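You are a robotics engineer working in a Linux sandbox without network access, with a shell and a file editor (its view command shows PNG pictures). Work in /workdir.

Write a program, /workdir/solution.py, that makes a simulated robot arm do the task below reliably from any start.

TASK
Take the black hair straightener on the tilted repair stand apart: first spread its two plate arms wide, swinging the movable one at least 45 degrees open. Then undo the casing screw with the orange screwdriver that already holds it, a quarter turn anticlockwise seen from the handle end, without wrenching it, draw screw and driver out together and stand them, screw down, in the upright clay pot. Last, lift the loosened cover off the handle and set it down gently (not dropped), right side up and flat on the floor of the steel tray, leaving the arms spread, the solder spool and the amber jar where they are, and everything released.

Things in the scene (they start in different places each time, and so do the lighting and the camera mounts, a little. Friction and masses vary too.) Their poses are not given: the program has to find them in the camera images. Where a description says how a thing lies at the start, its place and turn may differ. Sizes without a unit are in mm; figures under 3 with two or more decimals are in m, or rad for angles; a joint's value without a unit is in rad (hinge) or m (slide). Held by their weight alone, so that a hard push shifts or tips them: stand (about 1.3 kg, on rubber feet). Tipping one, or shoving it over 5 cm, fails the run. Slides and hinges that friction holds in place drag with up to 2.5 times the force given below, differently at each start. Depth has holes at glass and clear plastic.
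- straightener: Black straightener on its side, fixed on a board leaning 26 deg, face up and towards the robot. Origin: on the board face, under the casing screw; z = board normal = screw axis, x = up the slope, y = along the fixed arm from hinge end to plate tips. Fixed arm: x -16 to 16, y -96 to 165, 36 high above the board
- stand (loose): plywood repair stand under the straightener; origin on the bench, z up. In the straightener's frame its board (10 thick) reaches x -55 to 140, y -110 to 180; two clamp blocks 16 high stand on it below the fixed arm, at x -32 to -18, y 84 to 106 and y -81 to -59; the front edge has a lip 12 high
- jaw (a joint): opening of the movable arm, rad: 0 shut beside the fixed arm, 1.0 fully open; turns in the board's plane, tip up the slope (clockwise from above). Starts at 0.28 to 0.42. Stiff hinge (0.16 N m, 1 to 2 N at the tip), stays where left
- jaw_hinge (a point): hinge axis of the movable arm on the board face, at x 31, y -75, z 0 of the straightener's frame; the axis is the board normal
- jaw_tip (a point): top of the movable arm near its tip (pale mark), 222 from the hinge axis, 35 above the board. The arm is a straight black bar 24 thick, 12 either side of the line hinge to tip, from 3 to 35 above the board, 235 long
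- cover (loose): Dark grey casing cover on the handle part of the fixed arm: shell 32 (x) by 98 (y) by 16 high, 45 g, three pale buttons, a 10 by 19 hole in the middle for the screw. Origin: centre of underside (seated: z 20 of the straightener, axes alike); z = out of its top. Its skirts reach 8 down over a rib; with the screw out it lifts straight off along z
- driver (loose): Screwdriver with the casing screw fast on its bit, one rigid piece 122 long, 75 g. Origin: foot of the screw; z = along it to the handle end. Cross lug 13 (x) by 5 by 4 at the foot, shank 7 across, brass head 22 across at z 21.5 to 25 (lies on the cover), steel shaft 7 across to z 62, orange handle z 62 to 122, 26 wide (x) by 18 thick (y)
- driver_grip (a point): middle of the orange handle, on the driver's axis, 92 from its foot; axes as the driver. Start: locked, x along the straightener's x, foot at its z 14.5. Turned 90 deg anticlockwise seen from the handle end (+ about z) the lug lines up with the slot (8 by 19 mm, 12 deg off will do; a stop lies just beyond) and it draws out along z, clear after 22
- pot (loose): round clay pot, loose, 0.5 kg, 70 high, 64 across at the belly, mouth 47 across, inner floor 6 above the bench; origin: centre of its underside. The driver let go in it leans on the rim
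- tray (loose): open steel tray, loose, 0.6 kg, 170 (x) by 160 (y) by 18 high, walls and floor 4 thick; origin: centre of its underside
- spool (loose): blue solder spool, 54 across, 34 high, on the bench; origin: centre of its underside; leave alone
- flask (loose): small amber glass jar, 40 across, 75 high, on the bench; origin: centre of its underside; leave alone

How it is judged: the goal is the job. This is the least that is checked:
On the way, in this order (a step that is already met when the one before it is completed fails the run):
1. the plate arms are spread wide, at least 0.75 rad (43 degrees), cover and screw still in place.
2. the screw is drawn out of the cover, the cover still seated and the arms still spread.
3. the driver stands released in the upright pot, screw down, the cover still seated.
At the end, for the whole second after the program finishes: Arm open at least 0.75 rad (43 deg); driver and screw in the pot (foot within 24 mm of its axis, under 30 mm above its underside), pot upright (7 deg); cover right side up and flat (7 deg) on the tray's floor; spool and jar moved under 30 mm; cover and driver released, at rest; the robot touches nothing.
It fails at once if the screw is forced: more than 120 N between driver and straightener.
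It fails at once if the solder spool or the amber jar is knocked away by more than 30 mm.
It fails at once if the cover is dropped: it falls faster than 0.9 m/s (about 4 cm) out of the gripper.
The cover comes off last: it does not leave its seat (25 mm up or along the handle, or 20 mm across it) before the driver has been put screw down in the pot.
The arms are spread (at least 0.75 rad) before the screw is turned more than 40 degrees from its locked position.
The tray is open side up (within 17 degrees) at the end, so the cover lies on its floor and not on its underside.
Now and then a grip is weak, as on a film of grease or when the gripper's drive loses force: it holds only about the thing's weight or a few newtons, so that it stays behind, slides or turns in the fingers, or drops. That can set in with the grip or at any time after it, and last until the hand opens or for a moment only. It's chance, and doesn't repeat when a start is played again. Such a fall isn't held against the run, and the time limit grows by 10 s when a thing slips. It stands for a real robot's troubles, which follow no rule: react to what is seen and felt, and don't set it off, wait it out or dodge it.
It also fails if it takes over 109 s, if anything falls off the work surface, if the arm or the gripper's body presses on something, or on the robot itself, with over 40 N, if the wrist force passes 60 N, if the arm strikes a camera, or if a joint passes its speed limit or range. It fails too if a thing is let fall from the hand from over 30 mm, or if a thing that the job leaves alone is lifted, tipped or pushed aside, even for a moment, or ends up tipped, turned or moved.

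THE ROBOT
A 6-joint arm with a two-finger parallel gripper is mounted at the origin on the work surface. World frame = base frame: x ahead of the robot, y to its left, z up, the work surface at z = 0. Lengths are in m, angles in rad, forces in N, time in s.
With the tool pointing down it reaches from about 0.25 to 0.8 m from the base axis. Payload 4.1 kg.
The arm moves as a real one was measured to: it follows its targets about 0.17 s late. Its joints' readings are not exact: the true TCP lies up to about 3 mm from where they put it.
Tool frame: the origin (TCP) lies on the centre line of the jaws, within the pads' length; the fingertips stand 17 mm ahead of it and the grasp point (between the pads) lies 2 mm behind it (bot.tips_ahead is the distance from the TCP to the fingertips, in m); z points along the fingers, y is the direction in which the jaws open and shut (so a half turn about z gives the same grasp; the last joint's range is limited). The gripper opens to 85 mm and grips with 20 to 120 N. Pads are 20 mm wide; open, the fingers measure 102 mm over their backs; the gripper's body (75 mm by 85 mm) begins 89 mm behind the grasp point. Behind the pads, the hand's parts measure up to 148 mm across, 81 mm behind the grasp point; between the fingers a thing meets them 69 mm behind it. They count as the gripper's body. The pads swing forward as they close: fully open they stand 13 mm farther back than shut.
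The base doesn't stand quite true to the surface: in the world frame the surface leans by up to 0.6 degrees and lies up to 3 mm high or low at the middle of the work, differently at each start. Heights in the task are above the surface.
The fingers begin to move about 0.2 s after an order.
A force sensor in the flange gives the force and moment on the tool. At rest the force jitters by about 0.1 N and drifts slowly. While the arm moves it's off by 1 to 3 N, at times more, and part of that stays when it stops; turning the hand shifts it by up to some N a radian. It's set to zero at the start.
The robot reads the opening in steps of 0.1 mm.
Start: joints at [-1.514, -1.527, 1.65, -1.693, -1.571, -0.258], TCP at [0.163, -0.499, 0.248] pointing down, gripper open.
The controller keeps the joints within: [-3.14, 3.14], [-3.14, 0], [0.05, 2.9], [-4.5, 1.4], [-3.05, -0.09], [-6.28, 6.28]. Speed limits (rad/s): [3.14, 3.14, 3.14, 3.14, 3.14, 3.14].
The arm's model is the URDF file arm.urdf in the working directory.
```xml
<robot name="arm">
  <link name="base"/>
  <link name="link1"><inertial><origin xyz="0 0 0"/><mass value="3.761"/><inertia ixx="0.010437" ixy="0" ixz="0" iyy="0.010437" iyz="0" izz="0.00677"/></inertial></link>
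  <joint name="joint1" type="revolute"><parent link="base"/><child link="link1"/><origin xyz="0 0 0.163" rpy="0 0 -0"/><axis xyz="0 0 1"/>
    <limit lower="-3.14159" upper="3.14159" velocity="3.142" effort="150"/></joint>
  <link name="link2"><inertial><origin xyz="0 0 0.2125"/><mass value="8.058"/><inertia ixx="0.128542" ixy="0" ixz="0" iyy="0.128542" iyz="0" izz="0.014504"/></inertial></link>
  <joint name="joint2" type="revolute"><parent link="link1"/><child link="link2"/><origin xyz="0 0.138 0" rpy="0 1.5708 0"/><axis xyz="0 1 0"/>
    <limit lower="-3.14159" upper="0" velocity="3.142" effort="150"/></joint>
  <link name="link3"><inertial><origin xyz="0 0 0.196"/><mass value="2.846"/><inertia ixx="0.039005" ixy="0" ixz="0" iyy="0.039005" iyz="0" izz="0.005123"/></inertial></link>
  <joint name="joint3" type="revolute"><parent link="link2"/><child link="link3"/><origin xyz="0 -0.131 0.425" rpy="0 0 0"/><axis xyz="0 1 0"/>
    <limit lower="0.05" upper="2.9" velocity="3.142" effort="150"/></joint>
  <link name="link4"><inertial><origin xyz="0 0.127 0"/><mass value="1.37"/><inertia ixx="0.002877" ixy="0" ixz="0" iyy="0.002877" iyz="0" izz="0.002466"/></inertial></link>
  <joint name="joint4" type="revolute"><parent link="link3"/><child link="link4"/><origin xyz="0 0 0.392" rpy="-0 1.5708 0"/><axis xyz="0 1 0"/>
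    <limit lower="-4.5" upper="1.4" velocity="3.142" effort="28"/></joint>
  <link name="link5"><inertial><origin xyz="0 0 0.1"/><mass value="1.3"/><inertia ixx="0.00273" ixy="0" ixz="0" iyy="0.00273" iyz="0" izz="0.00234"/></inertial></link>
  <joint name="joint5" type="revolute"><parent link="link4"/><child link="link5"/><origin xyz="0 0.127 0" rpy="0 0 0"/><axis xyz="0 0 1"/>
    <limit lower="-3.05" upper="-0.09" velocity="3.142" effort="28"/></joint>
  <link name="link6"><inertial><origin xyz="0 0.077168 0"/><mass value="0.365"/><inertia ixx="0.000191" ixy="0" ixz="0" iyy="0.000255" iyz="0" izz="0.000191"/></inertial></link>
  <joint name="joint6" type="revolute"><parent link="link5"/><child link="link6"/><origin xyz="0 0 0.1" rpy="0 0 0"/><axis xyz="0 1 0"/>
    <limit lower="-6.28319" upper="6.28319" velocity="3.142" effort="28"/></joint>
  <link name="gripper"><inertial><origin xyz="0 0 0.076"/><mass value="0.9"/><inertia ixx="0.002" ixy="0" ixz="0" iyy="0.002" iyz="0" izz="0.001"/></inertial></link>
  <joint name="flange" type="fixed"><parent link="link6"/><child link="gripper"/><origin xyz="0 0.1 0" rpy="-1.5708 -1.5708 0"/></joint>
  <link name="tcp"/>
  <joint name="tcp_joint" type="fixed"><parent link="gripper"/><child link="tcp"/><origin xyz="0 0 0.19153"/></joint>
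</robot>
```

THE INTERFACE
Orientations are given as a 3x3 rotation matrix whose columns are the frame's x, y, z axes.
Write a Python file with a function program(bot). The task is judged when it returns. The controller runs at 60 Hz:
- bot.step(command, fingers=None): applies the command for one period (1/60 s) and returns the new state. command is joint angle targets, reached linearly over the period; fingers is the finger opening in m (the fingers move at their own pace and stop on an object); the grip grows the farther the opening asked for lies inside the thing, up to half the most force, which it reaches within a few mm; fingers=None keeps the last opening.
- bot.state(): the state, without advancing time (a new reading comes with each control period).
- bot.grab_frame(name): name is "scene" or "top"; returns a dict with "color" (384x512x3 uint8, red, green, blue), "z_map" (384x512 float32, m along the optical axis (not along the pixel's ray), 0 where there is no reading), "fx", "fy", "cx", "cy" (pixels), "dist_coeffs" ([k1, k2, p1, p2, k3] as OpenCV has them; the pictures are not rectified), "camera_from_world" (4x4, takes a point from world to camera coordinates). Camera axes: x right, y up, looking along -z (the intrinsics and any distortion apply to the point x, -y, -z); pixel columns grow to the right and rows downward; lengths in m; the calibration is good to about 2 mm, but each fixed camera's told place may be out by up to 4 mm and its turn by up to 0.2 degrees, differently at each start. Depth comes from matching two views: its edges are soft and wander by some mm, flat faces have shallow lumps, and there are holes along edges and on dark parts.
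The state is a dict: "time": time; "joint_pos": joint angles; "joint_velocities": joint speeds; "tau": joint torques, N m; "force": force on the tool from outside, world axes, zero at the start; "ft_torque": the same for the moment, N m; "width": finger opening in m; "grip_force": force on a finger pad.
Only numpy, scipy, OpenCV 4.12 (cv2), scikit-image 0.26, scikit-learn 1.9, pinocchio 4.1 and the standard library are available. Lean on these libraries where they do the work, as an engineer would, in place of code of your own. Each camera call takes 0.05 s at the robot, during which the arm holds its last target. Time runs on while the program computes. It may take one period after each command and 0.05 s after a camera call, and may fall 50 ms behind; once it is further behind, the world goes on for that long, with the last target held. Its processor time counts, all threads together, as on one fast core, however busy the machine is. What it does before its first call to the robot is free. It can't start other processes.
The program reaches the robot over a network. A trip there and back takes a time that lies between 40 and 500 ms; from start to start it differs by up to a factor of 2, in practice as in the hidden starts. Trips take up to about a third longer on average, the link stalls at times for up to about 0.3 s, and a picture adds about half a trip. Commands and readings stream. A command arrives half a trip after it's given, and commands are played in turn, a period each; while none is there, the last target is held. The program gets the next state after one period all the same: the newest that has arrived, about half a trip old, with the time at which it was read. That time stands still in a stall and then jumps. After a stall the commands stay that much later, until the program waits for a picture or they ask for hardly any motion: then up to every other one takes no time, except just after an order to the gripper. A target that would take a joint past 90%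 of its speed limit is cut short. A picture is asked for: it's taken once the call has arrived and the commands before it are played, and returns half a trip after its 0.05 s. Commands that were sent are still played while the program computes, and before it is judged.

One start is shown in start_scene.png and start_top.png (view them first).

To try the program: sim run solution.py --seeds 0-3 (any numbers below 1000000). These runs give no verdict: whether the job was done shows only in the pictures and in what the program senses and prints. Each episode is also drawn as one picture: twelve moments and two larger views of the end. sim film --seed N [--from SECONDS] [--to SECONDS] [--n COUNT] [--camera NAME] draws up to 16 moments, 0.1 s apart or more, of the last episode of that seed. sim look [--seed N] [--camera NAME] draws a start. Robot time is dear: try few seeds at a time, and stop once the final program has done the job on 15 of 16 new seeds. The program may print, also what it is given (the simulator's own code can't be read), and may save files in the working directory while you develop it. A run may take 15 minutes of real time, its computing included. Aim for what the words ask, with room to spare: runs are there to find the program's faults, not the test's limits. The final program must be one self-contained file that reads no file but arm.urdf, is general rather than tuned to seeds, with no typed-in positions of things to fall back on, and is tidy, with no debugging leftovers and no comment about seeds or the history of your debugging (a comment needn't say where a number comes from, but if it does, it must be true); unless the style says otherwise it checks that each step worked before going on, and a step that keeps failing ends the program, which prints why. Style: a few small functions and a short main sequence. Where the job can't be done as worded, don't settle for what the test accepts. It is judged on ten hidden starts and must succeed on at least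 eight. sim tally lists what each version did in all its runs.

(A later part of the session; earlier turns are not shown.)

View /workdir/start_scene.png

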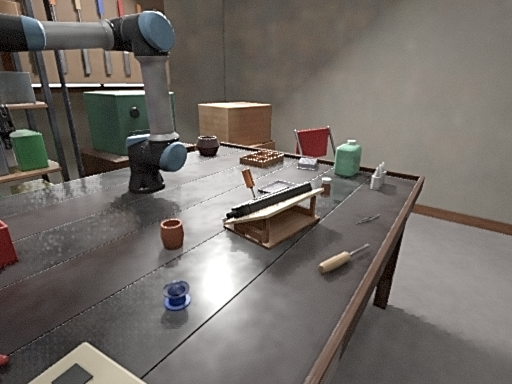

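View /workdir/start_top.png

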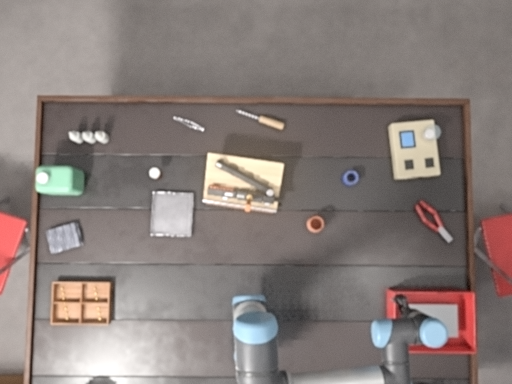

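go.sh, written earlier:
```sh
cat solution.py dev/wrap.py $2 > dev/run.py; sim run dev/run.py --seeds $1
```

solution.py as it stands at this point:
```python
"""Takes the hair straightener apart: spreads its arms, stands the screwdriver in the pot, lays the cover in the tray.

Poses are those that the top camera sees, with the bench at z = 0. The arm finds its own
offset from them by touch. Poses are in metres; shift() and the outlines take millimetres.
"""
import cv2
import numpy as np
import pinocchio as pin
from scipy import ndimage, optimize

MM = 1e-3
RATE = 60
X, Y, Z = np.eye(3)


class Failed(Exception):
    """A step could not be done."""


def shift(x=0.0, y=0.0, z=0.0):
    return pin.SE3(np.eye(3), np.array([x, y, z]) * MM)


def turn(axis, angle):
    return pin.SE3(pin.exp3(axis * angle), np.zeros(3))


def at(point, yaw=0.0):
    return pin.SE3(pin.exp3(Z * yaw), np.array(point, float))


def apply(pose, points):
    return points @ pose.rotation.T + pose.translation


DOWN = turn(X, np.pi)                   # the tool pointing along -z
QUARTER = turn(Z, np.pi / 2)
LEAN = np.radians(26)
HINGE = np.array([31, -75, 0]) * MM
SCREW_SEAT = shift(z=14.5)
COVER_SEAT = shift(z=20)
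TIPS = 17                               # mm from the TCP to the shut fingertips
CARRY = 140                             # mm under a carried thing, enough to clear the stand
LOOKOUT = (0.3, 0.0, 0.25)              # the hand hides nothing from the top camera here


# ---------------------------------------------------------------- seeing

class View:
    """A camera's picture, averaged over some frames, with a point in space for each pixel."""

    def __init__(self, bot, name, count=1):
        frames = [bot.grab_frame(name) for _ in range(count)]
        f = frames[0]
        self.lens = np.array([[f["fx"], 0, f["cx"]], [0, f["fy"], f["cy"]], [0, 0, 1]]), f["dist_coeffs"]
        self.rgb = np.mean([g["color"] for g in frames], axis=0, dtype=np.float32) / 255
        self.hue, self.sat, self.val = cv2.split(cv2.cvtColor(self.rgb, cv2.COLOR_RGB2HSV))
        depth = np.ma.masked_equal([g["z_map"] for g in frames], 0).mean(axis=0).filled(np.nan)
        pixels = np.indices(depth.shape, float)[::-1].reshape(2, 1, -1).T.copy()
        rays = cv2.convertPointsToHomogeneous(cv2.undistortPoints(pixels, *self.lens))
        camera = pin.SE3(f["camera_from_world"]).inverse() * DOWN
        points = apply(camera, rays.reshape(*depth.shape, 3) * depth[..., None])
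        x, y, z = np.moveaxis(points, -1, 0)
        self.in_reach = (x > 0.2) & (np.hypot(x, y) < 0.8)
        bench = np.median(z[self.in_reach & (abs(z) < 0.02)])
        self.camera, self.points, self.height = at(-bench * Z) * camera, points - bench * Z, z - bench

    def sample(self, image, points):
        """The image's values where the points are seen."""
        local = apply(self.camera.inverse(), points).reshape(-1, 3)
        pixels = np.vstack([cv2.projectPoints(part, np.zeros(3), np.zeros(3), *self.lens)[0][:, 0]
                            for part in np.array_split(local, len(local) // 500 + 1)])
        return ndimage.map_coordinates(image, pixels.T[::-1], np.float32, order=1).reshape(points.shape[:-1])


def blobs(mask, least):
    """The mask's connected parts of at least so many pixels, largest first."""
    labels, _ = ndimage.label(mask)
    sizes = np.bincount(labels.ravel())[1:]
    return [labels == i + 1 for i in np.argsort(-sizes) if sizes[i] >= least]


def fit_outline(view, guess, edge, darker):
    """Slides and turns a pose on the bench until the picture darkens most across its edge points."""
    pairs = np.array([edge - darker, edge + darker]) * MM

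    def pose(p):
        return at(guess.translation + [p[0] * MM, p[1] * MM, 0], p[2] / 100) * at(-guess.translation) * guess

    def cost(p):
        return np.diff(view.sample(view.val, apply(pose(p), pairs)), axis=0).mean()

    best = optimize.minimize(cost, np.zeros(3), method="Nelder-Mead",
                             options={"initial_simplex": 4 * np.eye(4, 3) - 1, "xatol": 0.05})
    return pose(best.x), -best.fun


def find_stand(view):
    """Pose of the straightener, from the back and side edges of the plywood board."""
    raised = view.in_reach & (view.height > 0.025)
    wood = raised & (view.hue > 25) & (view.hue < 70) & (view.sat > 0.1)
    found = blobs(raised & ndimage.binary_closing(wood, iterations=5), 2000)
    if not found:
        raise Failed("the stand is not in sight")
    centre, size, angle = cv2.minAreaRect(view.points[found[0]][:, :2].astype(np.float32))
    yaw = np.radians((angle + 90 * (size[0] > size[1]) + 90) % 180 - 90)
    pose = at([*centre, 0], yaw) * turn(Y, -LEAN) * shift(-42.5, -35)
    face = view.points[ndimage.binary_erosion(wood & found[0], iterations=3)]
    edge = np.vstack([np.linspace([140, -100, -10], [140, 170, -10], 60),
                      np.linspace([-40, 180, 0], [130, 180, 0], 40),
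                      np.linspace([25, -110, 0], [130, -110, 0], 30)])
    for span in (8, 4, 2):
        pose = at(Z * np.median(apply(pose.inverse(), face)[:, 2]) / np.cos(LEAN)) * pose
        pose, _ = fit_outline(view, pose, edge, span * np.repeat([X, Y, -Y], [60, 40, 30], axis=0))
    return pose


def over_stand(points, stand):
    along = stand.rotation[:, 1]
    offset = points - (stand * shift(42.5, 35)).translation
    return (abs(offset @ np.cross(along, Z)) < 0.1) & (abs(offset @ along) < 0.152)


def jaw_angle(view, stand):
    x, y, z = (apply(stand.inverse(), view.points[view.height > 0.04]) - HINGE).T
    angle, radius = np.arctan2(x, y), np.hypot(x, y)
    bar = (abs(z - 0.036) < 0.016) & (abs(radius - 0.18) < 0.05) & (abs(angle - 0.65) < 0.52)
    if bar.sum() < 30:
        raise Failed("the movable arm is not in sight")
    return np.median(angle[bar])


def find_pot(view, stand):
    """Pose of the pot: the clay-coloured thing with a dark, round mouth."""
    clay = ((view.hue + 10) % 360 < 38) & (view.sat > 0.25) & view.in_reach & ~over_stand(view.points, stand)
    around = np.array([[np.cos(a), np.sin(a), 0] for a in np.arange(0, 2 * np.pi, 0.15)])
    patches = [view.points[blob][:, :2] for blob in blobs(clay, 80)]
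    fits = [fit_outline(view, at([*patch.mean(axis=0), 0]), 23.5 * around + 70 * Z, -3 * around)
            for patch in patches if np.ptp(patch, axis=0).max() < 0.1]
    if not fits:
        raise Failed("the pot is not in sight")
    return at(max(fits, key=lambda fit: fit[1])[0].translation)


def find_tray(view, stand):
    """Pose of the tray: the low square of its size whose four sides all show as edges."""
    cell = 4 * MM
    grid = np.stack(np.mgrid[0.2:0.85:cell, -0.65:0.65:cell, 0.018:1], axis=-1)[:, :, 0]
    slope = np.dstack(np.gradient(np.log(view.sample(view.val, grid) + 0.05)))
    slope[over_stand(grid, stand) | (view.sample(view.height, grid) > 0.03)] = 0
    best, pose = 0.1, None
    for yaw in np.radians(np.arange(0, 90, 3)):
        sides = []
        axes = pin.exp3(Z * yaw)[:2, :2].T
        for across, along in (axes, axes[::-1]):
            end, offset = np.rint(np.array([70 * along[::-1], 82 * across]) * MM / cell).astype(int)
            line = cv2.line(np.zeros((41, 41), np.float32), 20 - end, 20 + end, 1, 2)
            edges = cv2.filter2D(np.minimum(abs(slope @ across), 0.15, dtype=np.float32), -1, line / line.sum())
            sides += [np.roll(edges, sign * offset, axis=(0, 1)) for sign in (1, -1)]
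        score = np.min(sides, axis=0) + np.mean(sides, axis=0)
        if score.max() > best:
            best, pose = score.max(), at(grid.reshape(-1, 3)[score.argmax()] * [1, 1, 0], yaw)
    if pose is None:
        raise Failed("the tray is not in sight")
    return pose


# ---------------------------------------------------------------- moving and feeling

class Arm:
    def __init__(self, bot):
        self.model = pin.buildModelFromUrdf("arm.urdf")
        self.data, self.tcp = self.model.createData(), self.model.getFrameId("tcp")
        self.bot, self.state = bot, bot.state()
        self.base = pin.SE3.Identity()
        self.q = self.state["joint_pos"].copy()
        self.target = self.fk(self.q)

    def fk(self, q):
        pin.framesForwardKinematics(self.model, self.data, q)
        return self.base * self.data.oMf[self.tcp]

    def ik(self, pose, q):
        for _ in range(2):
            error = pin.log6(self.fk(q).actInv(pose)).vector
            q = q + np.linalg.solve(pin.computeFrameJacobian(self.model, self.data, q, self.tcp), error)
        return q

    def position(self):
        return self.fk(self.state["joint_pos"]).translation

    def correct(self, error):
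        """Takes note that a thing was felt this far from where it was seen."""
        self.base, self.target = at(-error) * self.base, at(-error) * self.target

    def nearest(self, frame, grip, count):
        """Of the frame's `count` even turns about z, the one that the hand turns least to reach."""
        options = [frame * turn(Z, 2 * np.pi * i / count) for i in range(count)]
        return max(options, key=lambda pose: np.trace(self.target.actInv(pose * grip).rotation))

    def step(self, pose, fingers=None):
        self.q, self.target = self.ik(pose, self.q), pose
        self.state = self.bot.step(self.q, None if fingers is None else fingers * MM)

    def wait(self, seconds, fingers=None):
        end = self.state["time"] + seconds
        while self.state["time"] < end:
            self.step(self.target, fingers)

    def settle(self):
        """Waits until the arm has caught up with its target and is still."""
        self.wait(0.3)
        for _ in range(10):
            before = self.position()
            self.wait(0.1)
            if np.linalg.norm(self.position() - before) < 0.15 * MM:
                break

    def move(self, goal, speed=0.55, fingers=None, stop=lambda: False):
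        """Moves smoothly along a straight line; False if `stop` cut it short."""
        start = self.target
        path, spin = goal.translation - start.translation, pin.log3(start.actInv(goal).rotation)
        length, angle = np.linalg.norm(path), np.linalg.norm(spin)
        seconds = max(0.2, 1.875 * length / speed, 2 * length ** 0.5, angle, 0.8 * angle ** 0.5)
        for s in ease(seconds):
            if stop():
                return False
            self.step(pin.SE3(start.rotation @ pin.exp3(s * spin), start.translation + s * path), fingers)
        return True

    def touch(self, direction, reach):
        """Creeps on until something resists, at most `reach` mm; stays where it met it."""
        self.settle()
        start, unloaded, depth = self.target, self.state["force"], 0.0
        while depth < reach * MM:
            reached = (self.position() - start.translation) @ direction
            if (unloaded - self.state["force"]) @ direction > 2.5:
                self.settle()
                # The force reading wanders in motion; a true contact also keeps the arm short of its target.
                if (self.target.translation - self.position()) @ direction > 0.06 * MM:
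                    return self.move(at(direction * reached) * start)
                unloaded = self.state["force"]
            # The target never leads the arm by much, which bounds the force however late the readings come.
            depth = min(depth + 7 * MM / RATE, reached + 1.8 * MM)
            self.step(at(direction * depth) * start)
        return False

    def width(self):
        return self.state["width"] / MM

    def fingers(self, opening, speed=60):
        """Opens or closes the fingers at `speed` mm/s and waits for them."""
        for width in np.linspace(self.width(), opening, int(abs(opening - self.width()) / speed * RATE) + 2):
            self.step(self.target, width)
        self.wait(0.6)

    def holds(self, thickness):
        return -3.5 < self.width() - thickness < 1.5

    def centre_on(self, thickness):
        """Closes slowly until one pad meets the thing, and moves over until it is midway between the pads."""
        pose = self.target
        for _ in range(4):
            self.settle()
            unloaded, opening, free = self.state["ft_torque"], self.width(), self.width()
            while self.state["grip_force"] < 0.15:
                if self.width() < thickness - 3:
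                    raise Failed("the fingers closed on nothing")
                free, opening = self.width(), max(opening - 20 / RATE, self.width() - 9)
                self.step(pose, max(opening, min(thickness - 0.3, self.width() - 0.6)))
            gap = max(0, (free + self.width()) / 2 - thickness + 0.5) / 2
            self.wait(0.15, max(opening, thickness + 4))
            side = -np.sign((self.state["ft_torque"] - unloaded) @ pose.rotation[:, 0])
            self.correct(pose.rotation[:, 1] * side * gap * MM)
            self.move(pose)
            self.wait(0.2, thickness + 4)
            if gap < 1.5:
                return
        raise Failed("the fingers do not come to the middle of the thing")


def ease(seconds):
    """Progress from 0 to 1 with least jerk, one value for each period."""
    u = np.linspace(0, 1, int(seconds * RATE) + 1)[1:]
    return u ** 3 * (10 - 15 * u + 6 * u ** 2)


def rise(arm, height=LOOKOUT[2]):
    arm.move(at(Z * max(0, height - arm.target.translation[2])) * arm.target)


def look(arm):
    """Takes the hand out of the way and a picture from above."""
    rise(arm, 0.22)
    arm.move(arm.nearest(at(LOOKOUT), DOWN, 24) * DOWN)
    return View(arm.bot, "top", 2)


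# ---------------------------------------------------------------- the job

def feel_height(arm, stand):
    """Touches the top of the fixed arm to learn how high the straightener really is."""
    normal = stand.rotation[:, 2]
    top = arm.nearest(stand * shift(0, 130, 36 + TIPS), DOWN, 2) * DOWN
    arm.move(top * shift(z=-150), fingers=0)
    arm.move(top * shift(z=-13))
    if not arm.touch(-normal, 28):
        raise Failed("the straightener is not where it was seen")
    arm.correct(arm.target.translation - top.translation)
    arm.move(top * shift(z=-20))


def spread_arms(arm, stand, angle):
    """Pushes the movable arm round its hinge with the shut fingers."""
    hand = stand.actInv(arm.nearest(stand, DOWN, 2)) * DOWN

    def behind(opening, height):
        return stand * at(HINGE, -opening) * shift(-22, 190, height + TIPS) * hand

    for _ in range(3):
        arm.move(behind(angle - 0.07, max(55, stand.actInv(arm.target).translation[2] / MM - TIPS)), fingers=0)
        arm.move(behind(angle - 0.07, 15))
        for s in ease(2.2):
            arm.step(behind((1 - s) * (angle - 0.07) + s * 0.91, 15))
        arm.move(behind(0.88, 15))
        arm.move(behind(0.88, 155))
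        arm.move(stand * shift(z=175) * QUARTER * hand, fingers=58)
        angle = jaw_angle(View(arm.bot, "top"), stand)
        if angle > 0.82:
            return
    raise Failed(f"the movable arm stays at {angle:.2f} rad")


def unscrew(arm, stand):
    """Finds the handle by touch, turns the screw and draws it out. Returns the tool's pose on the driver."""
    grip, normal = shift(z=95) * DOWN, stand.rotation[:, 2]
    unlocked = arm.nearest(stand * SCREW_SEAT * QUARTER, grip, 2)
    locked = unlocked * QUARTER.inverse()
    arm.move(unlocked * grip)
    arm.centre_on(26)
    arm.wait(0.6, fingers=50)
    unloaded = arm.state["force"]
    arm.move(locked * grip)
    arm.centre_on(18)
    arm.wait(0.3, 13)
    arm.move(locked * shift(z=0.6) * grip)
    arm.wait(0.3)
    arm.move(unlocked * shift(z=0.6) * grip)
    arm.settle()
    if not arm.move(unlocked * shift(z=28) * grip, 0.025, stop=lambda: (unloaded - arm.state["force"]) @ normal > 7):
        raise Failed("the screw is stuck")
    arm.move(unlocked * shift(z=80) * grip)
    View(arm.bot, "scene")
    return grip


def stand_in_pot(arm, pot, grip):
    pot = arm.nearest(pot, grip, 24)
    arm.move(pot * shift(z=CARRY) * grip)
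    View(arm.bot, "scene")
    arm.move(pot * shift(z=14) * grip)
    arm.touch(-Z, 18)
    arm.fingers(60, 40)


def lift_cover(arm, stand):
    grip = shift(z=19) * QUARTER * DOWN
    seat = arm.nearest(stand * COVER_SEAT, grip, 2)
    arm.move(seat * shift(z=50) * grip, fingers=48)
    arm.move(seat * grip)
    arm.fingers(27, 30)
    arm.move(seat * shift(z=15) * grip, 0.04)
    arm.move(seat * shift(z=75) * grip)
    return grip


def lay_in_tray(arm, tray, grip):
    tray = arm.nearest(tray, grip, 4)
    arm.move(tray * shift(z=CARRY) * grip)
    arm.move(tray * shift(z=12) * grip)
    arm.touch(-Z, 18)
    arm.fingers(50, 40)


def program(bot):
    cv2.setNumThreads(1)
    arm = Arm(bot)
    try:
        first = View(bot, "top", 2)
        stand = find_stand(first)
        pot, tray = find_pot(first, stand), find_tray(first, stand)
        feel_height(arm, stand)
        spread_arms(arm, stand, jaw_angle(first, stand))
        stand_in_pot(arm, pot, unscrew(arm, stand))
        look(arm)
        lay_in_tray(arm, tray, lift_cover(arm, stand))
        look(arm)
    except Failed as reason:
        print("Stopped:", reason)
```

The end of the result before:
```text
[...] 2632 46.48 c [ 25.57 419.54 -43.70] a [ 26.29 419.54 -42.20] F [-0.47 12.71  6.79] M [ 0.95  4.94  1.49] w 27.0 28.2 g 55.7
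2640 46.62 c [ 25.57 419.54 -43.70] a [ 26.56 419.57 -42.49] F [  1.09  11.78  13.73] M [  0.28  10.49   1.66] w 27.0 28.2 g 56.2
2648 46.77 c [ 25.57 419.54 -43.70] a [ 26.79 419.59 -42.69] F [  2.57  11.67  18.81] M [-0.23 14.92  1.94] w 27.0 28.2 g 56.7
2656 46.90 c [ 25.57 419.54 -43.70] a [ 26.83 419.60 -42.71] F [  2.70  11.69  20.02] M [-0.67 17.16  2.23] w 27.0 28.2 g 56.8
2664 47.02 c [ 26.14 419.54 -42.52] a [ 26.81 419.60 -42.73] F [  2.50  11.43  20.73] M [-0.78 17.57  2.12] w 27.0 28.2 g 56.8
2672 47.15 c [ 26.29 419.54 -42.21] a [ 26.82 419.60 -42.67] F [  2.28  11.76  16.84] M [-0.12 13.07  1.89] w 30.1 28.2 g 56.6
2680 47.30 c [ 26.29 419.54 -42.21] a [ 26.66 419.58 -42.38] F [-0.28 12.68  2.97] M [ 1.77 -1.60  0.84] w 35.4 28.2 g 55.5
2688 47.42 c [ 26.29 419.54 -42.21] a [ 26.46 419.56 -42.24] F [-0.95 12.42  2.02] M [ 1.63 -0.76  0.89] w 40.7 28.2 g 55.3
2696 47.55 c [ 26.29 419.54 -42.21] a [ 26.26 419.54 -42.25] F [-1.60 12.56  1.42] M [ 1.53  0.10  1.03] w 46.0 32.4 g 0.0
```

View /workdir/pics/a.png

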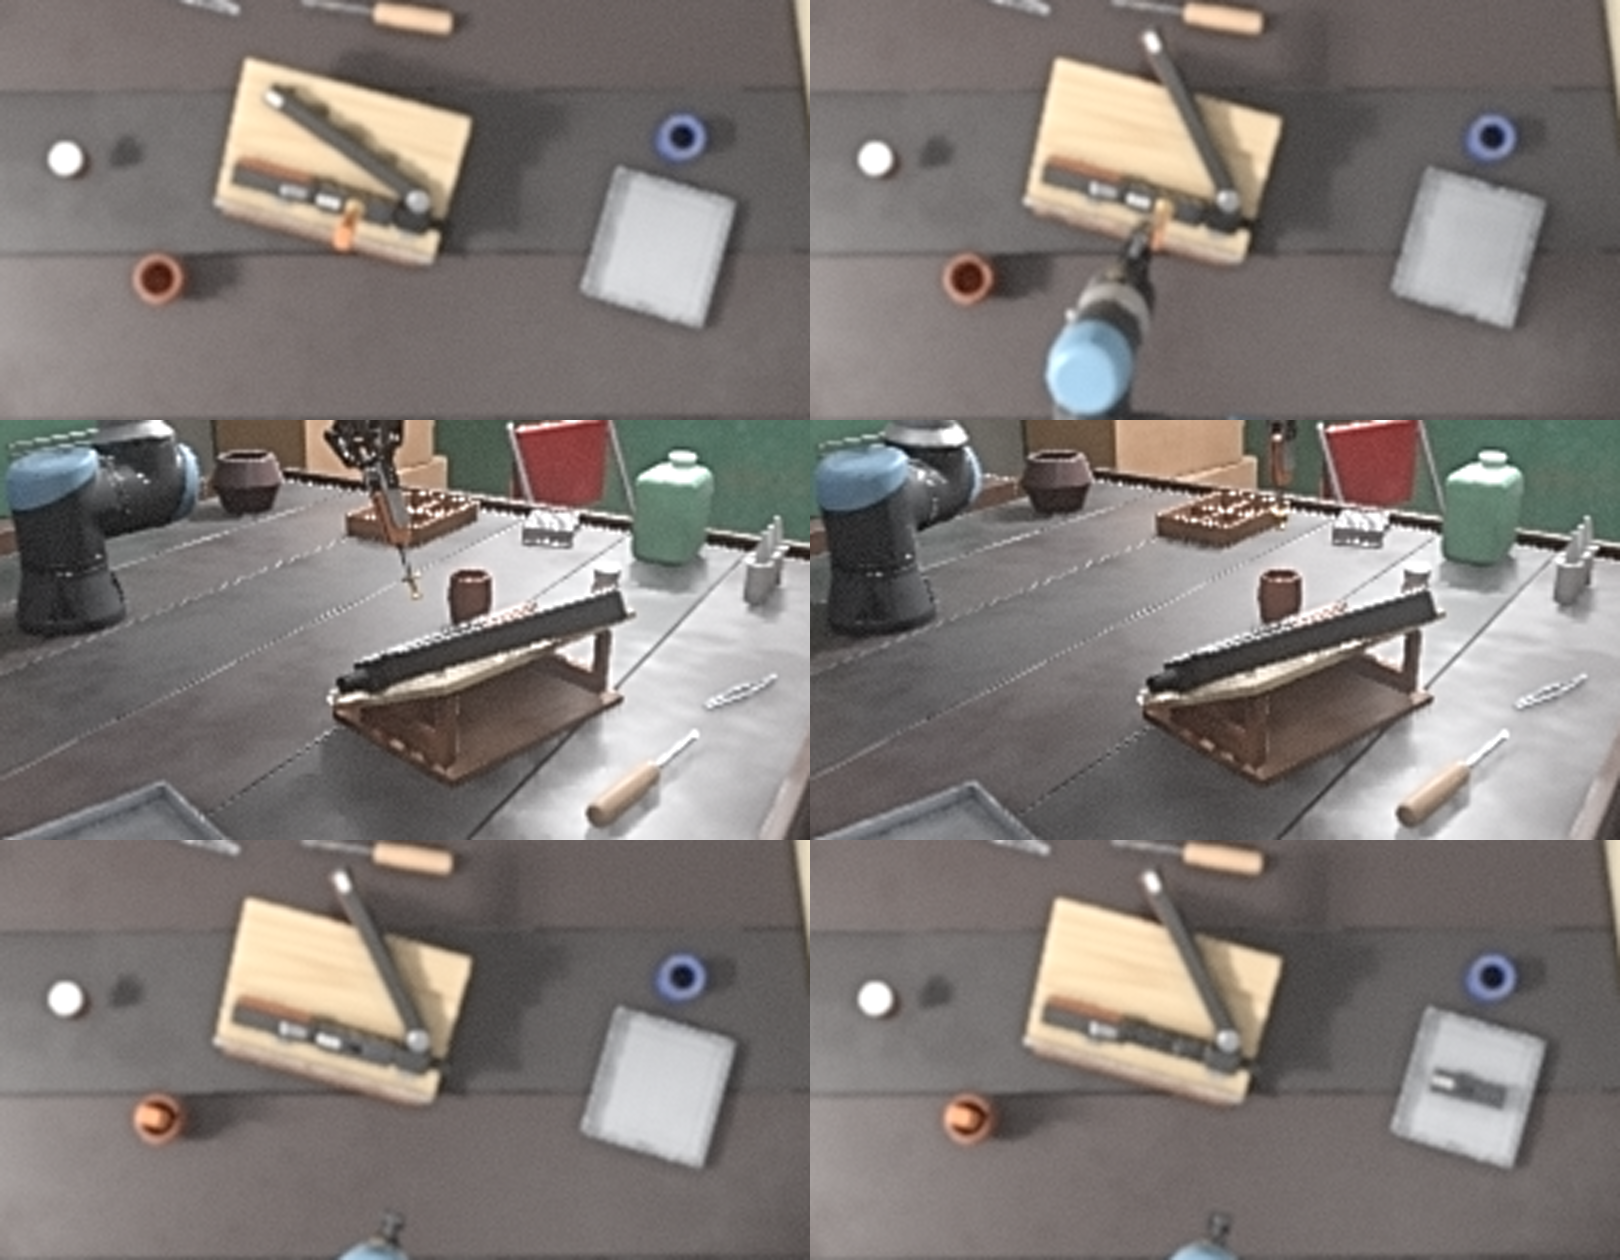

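```bash
cd /workdir; python3 - <<'E'
s=open('solution.py').read()
def rep(a,b):
    global s
    assert a in s,a
    s=s.replace(a,b)
def between(a,b,new):
    global s
    i=s.index(a); j=s.index(b,i); s=s[:i]+new+s[j:]
between("    def nearest(","    def step(",'''    def travel(self, goal):
        """The fastest joint's travel on the straight way to `goal`; infinite if the arm cannot go there."""
        path = [self.q]
        for s in np.linspace(0, 1, 17)[1:]:
            path.append(self.ik(blend(self.target, goal, s), path[-1]))
            if np.any(path[-1] < LOWEST) or np.any(path[-1] > HIGHEST):
                return np.inf
        return 16 * abs(np.diff(path, axis=0)).max()

    def nearest(self, frame, grip, count):
        """Of the frame's `count` even turns about z, the one where the grip is easiest to reach."""
        options = [frame * turn(Z, 2 * np.pi * i / count) for i in range(count)]
        return min(options, key=lambda pose: self.travel(pose * grip))

''')
between("        start = self.target\n        path, spin","    def touch(",'''        start, travel = self.target, self.travel(goal)
        if travel == np.inf:
            raise Failed("the arm cannot reach there")
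        length = np.linalg.norm(goal.translation - start.translation)
        for s in ease(max(0.2, 1.875 * length / speed, 2 * length ** 0.5, 0.85 * travel, 0.8 * travel ** 0.5)):
            if stop():
                return False
            self.step(blend(start, goal, s), fingers)
        return True

''')
rep("def ease(",'''def blend(start, goal, s):
    spin = pin.log3(start.rotation.T @ goal.rotation)
    return pin.SE3(start.rotation @ pin.exp3(s * spin), (1 - s) * start.translation + s * goal.translation)


def ease(''')
rep("\n\n\n# ---------------------------------------------------------------- seeing",'''
LOWEST = (-3.0, -3.0, 0.2, -4.3, -2.85, -6.1)       # joint ranges, less a margin
HIGHEST = (3.0, -0.1, 2.65, 1.2, -0.3, 6.1)


# ---------------------------------------------------------------- seeing''')
rep("0.07","0.085"); rep("-22, 190","-22, 205"); rep("0.91","0.92")
rep("    pot = arm.nearest(pot, grip, 24)\n","    sight = side.camera.translation - pot.translation\n    pot = arm.nearest(pot * turn(Z, np.arctan2(sight[1], sight[0])) * QUARTER, grip, 2)\n")
rep("def stand_in_pot(arm, pot,","def stand_in_pot(arm, side, pot,"); rep("stand_in_pot(arm, pot,","stand_in_pot(arm, side, pot,")
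rep('first = View(bot, "top", 2)','first, side = View(bot, "top", 2), View(bot, "scene")')
rep('''    View(arm.bot, "scene")\n    return grip''','    return grip')
rep('''    View(arm.bot, "scene")\n''','''    arm.wait(0.2)\n    View(arm.bot, "scene")\n''')
rep("DOWN, 24","DOWN, 8"); rep("arm.wait(0.3, 13)","arm.wait(0.3, 8)"); rep("arm.fingers(27, 30)","arm.fingers(22, 40)")
open('solution.py','w').write(s)
E
sh go.sh 2-9 | grep -v "find_\|look\|spread_arms\|printed"
```

```text
seed 2: ran (55.63 s, 1.62 s of it while the program computed)
  peaks (forces smoothed over 0.04 s; joint_speed as a share of its limit): {'wrist_N': 23.69, 'joint_speed': 0.67}
      9.1 [185-433] touch True  w 0.0 g 11 z 102.4
      9.1 [433-433] correct None [ 0.   0.  -0.7] 
      9.3 [449-449] jaw_angle 0.310  
     15.6 [825-825] jaw_angle 0.912  
     18.4 [980-980] correct None [-7.8  0.   0. ] 
     20.1 [1077-1077] correct None [-0.3  0.   0. ] 
     24.8 [1356-1356] correct None [ 0.  -2.7  0. ] 
     26.3 [1447-1447] correct None [-0.   0.6 -0. ] 
     31.6 [825-1768] unscrew SE3([ 0.  0. 95.] [180.  -0.   0.])  w 17.2 g 20 z 225.8
     38.1 [1913-2130] touch True  w 16.4 g 66 z 99.1
     39.8 [1768-2233] stand_in_pot None  w 60.0 g 0 z 99.1
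     46.4 [2345-2592] lift_cover SE3([ 0.  0. 19.] [180.  -0.  90.])  w 27.7 g 59 z 157.9
     50.1 [2698-2817] touch True  w 27.7 g 61 z 28.2
     51.3 [2592-2888] lay_in_tray None  w 50.0 g 0 z 28.2
    tag 213984 base [7.2225 0.463  4.2081]
seed 3: ran (56.03 s, 1.39 s of it while the program computed)
  peaks (forces smoothed over 0.04 s; joint_speed as a share of its limit): {'wrist_N': 25.7, 'joint_speed': 0.67}
      9.0 [171-438] touch True  w 0.0 g 12 z 98.5
      9.0 [438-438] correct None [-0.   0.  -2.3] 
      9.3 [454-454] jaw_angle 0.397  
     15.7 [841-841] jaw_angle 0.935  
     19.2 [1019-1019] correct None [-2.9  0.  -0. ] 
     20.7 [1108-1108] correct None [ 0.4 -0.   0. ] 
     25.4 [1390-1390] correct None [-0.   1.9 -0. ] 
     26.8 [1477-1477] correct None [ 0.  -0.9  0. ] 
     32.3 [841-1806] unscrew SE3([ 0.  0. 95.] [180.  -0.   0.])  w 16.0 g 61 z 223.2
     37.1 [1907-2068] touch True  w 16.0 g 63 z 102.3
     38.8 [1806-2171] stand_in_pot None  w 60.0 g 0 z 102.3
     45.1 [2280-2522] lift_cover SE3([ 0.  0. 19.] [180.  -0.  90.])  w 31.3 g 9 z 155.3
     50.7 [2666-2854] touch True  w 31.9 g 10 z 22.5
     51.8 [2522-2920] lay_in_tray None  w 50.0 g 0 z 22.5
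    tag 3643 base [ 1.2724 -0.9475  3.1421]
seed 4: ran (55.47 s, 0.99 s of it while the program computed)
  peaks (forces smoothed over 0.04 s; joint_speed as a share of its limit): {'wrist_N': 26.8, 'joint_speed': 0.67}
      9.9 [184-488] touch True  w 0.0 g 13 z 100.8
      9.9 [488-488] correct None [ 0.   0.  -0.8] 
     10.2 [504-504] jaw_angle 0.294  
     16.4 [879-879] jaw_angle 0.903  
     20.2 [1078-1078] correct None [ 2.7  0.  -0. ] 
     21.7 [1173-1173] correct None [ 0.4  0.  -0. ] 
     26.8 [1478-1478] correct None [ 0.   0.7 -0. ] 
     32.3 [879-1808] unscrew SE3([ 0.  0. 95.] [180.  -0.   0.])  w 16.0 g 61 z 224.2
     36.9 [1909-2061] touch True  w 16.0 g 64 z 105.9
     38.7 [1808-2165] stand_in_pot None  w 59.9 g 0 z 105.9
     45.1 [2262-2499] lift_cover SE3([ 0.  0. 19.] [180.  -0.  90.])  w 27.9 g 59 z 156.3
     49.8 [2632-2777] touch True  w 27.9 g 61 z 27.8
     51.0 [2499-2849] lay_in_tray None  w 50.0 g 0 z 27.8
    tag 12568 base [-3.2008  0.0535 -0.6694]
seed 5: ran (54.75 s, 1.33 s of it while the program computed)
  peaks (forces smoothed over 0.04 s; joint_speed as a share of its limit): {'wrist_N': 24.75, 'joint_speed': 0.67}
      9.7 [217-463] touch True  w 0.0 g 12 z 101.1
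      9.7 [463-463] correct None [0.  0.  0.2] 
     10.0 [479-479] jaw_angle 0.300  
     16.2 [851-851] jaw_angle 0.935  
     19.6 [1038-1038] correct None [-1.9  0.   0. ] 
     21.2 [1130-1130] correct None [-0.3  0.   0. ] 
     26.0 [1418-1418] correct None [ 0.  -1.1 -0. ] 
     31.4 [851-1745] unscrew SE3([ 0.  0. 95.] [180.  -0.   0.])  w 15.9 g 60 z 223.6
     35.6 [1881-1983] touch True  w 15.9 g 62 z 108.3
     37.4 [1745-2090] stand_in_pot None  w 60.0 g 0 z 108.3
     44.2 [2223-2465] lift_cover SE3([ 0.  0. 19.] [180.  -0.  90.])  w 27.7 g 61 z 155.8
     49.2 [2602-2768] touch True  w 27.7 g 62 z 24.2
     50.5 [2465-2840] lay_in_tray None  w 50.0 g 0 z 24.2
    tag 4216 base [2.2349 0.8382 0.7803]
seed 6: ran (59.44 s, 1.66 s of it while the program computed)
  peaks (forces smoothed over 0.04 s; joint_speed as a share of its limit): {'wrist_N': 32.21, 'joint_speed': 0.67}
      7.7 [194-384] touch True  w 0.0 g 12 z 100.8
      7.7 [384-384] correct None [-0.   0.   5.3] 
      8.0 [400-400] jaw_angle 0.357  
     14.4 [781-781] jaw_angle 0.900  
     18.5 [990-990] correct None [2.3 0.  0. ] 
     20.3 [1101-1101] correct None [0.3 0.  0. ] 
     25.0 [1380-1380] correct None [ 0.   2.9 -0. ] 
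     26.5 [1468-1468] correct None [-0.  -1.6  0. ] 
     27.9 [1557-1557] correct None [ 0.   1.1 -0. ] 
     33.5 [781-1888] unscrew SE3([ 0.  0. 95.] [180.  -0.   0.])  w 16.0 g 61 z 218.7
     39.6 [2023-2214] touch True  w 16.0 g 63 z 100.8
     41.3 [1888-2318] stand_in_pot None  w 60.0 g 0 z 100.8
     48.6 [2453-2691] lift_cover SE3([ 0.  0. 19.] [180.  -0.  90.])  w 27.9 g 60 z 150.8
     54.0 [2798-3016] touch True  w 27.9 g 62 z 22.3
     55.1 [2691-3087] lay_in_tray None  w 50.0 g 0 z 22.3
    tag 234655 base [-0.176  -2.4562 -5.948 ]
seed 7: ran (54.01 s, 1.23 s of it while the program computed)
  peaks (forces smoothed over 0.04 s; joint_speed as a share of its limit): {'wrist_N': 19.65, 'joint_speed': 0.67}
      9.3 [194-464] touch True  w 0.0 g 10 z 101.7
      9.3 [464-464] correct None [ 0.  -0.   0.5] 
      9.5 [480-480] jaw_angle 0.381  
     15.8 [858-858] jaw_angle 0.910  
     20.0 [1075-1075] correct None [-0.4  0.   0. ] 
     24.9 [1373-1373] correct None [-0.   0.8 -0. ] 
     30.4 [858-1704] unscrew SE3([ 0.  0. 95.] [180.  -0.   0.])  w 15.9 g 61 z 224.0
     35.8 [1818-1992] touch True  w 15.9 g 63 z 102.9
     37.6 [1704-2098] stand_in_pot None  w 60.0 g 0 z 102.9
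     44.4 [2209-2447] lift_cover SE3([ 0.  0. 19.] [180.  -0.  90.])  w 27.7 g 59 z 156.1
     48.2 [2554-2680] touch True  w 27.7 g 61 z 29.9
     49.5 [2447-2753] lay_in_tray None  w 50.0 g 0 z 29.9
    tag 52449 base [ 0.4032 -0.8429 -0.2579]
seed 8: ran (57.08 s, 1.22 s of it while the program computed)
  peaks (forces smoothed over 0.04 s; joint_speed as a share of its limit): {'wrist_N': 23.92, 'joint_speed': 0.67}
     10.2 [228-519] touch True  w 0.0 g 12 z 99.7
     10.2 [519-519] correct None [-0.   0.  -0.2] 
     10.4 [535-535] jaw_angle 0.362  
     16.9 [921-921] jaw_angle 0.949  
     20.9 [1137-1137] correct None [-1.  0.  0.] 
     26.0 [1440-1440] correct None [ 0.  -0.3 -0. ] 
     31.4 [921-1765] unscrew SE3([ 0.  0. 95.] [180.  -0.   0.])  w 17.2 g 20 z 222.6
     37.4 [1929-2088] touch True  w 17.2 g 22 z 104.8
     39.1 [1765-2191] stand_in_pot None  w 60.0 g 0 z 104.8
     46.4 [2329-2574] lift_cover SE3([ 0.  0. 19.] [180.  -0.  90.])  w 27.7 g 60 z 154.7
     51.1 [2681-2856] touch True  w 27.7 g 61 z 26.7
     52.3 [2574-2927] lay_in_tray None  w 50.0 g 0 z 26.7
    tag 331609 base [0.7322 0.4049 0.628 ]
seed 9: ran (52.69 s, 1.24 s of it while the program computed)
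  peaks (forces smoothed over 0.04 s; joint_speed as a share of its limit): {'wrist_N': 28.99, 'joint_speed': 0.66}
      7.9 [191-394] touch True  w 0.0 g 13 z 101.7
      7.9 [394-394] correct None [0.  0.  3.6] 
      8.1 [410-410] jaw_angle 0.313  
     14.6 [796-796] jaw_angle 0.926  
     17.7 [963-963] correct None [-6.4  0.   0. ] 
     19.2 [1056-1056] correct None [-0.3  0.   0. ] 
     24.1 [1348-1348] correct None [ 0.  -0.5  0. ] 
     29.5 [796-1675] unscrew SE3([ 0.  0. 95.] [180.  -0.   0.])  w 16.0 g 61 z 221.1
     35.0 [1794-1970] touch True  w 16.0 g 63 z 101.4
     36.8 [1675-2074] stand_in_pot None  w 60.0 g 0 z 101.4
     43.8 [2193-2457] lift_cover SE3([ 0.  0. 19.] [180.  -0.  90.])  w 26.8 g 66 z 153.3
     47.3 [2578-2670] touch True  w 26.8 g 68 z 31.5
     48.5 [2457-2743] lay_in_tray None  w 50.0 g 0 z 31.5
    tag 98709 base [ 7.4629  1.6259 -0.2907]
seed 2 drawn, picture: /workdir/pics/film_19_2.png
seed 3 drawn, picture: /workdir/pics/film_19_3.png
seed 4 drawn, picture: /workdir/pics/film_19_4.png
seed 5 drawn, picture: /workdir/pics/film_19_5.png
seed 6 drawn, picture: /workdir/pics/film_19_6.png
seed 7 drawn, picture: /workdir/pics/film_19_7.png
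seed 8 drawn, picture: /workdir/pics/film_19_8.png
seed 9 drawn, picture: /workdir/pics/film_19_9.png
8 run
```

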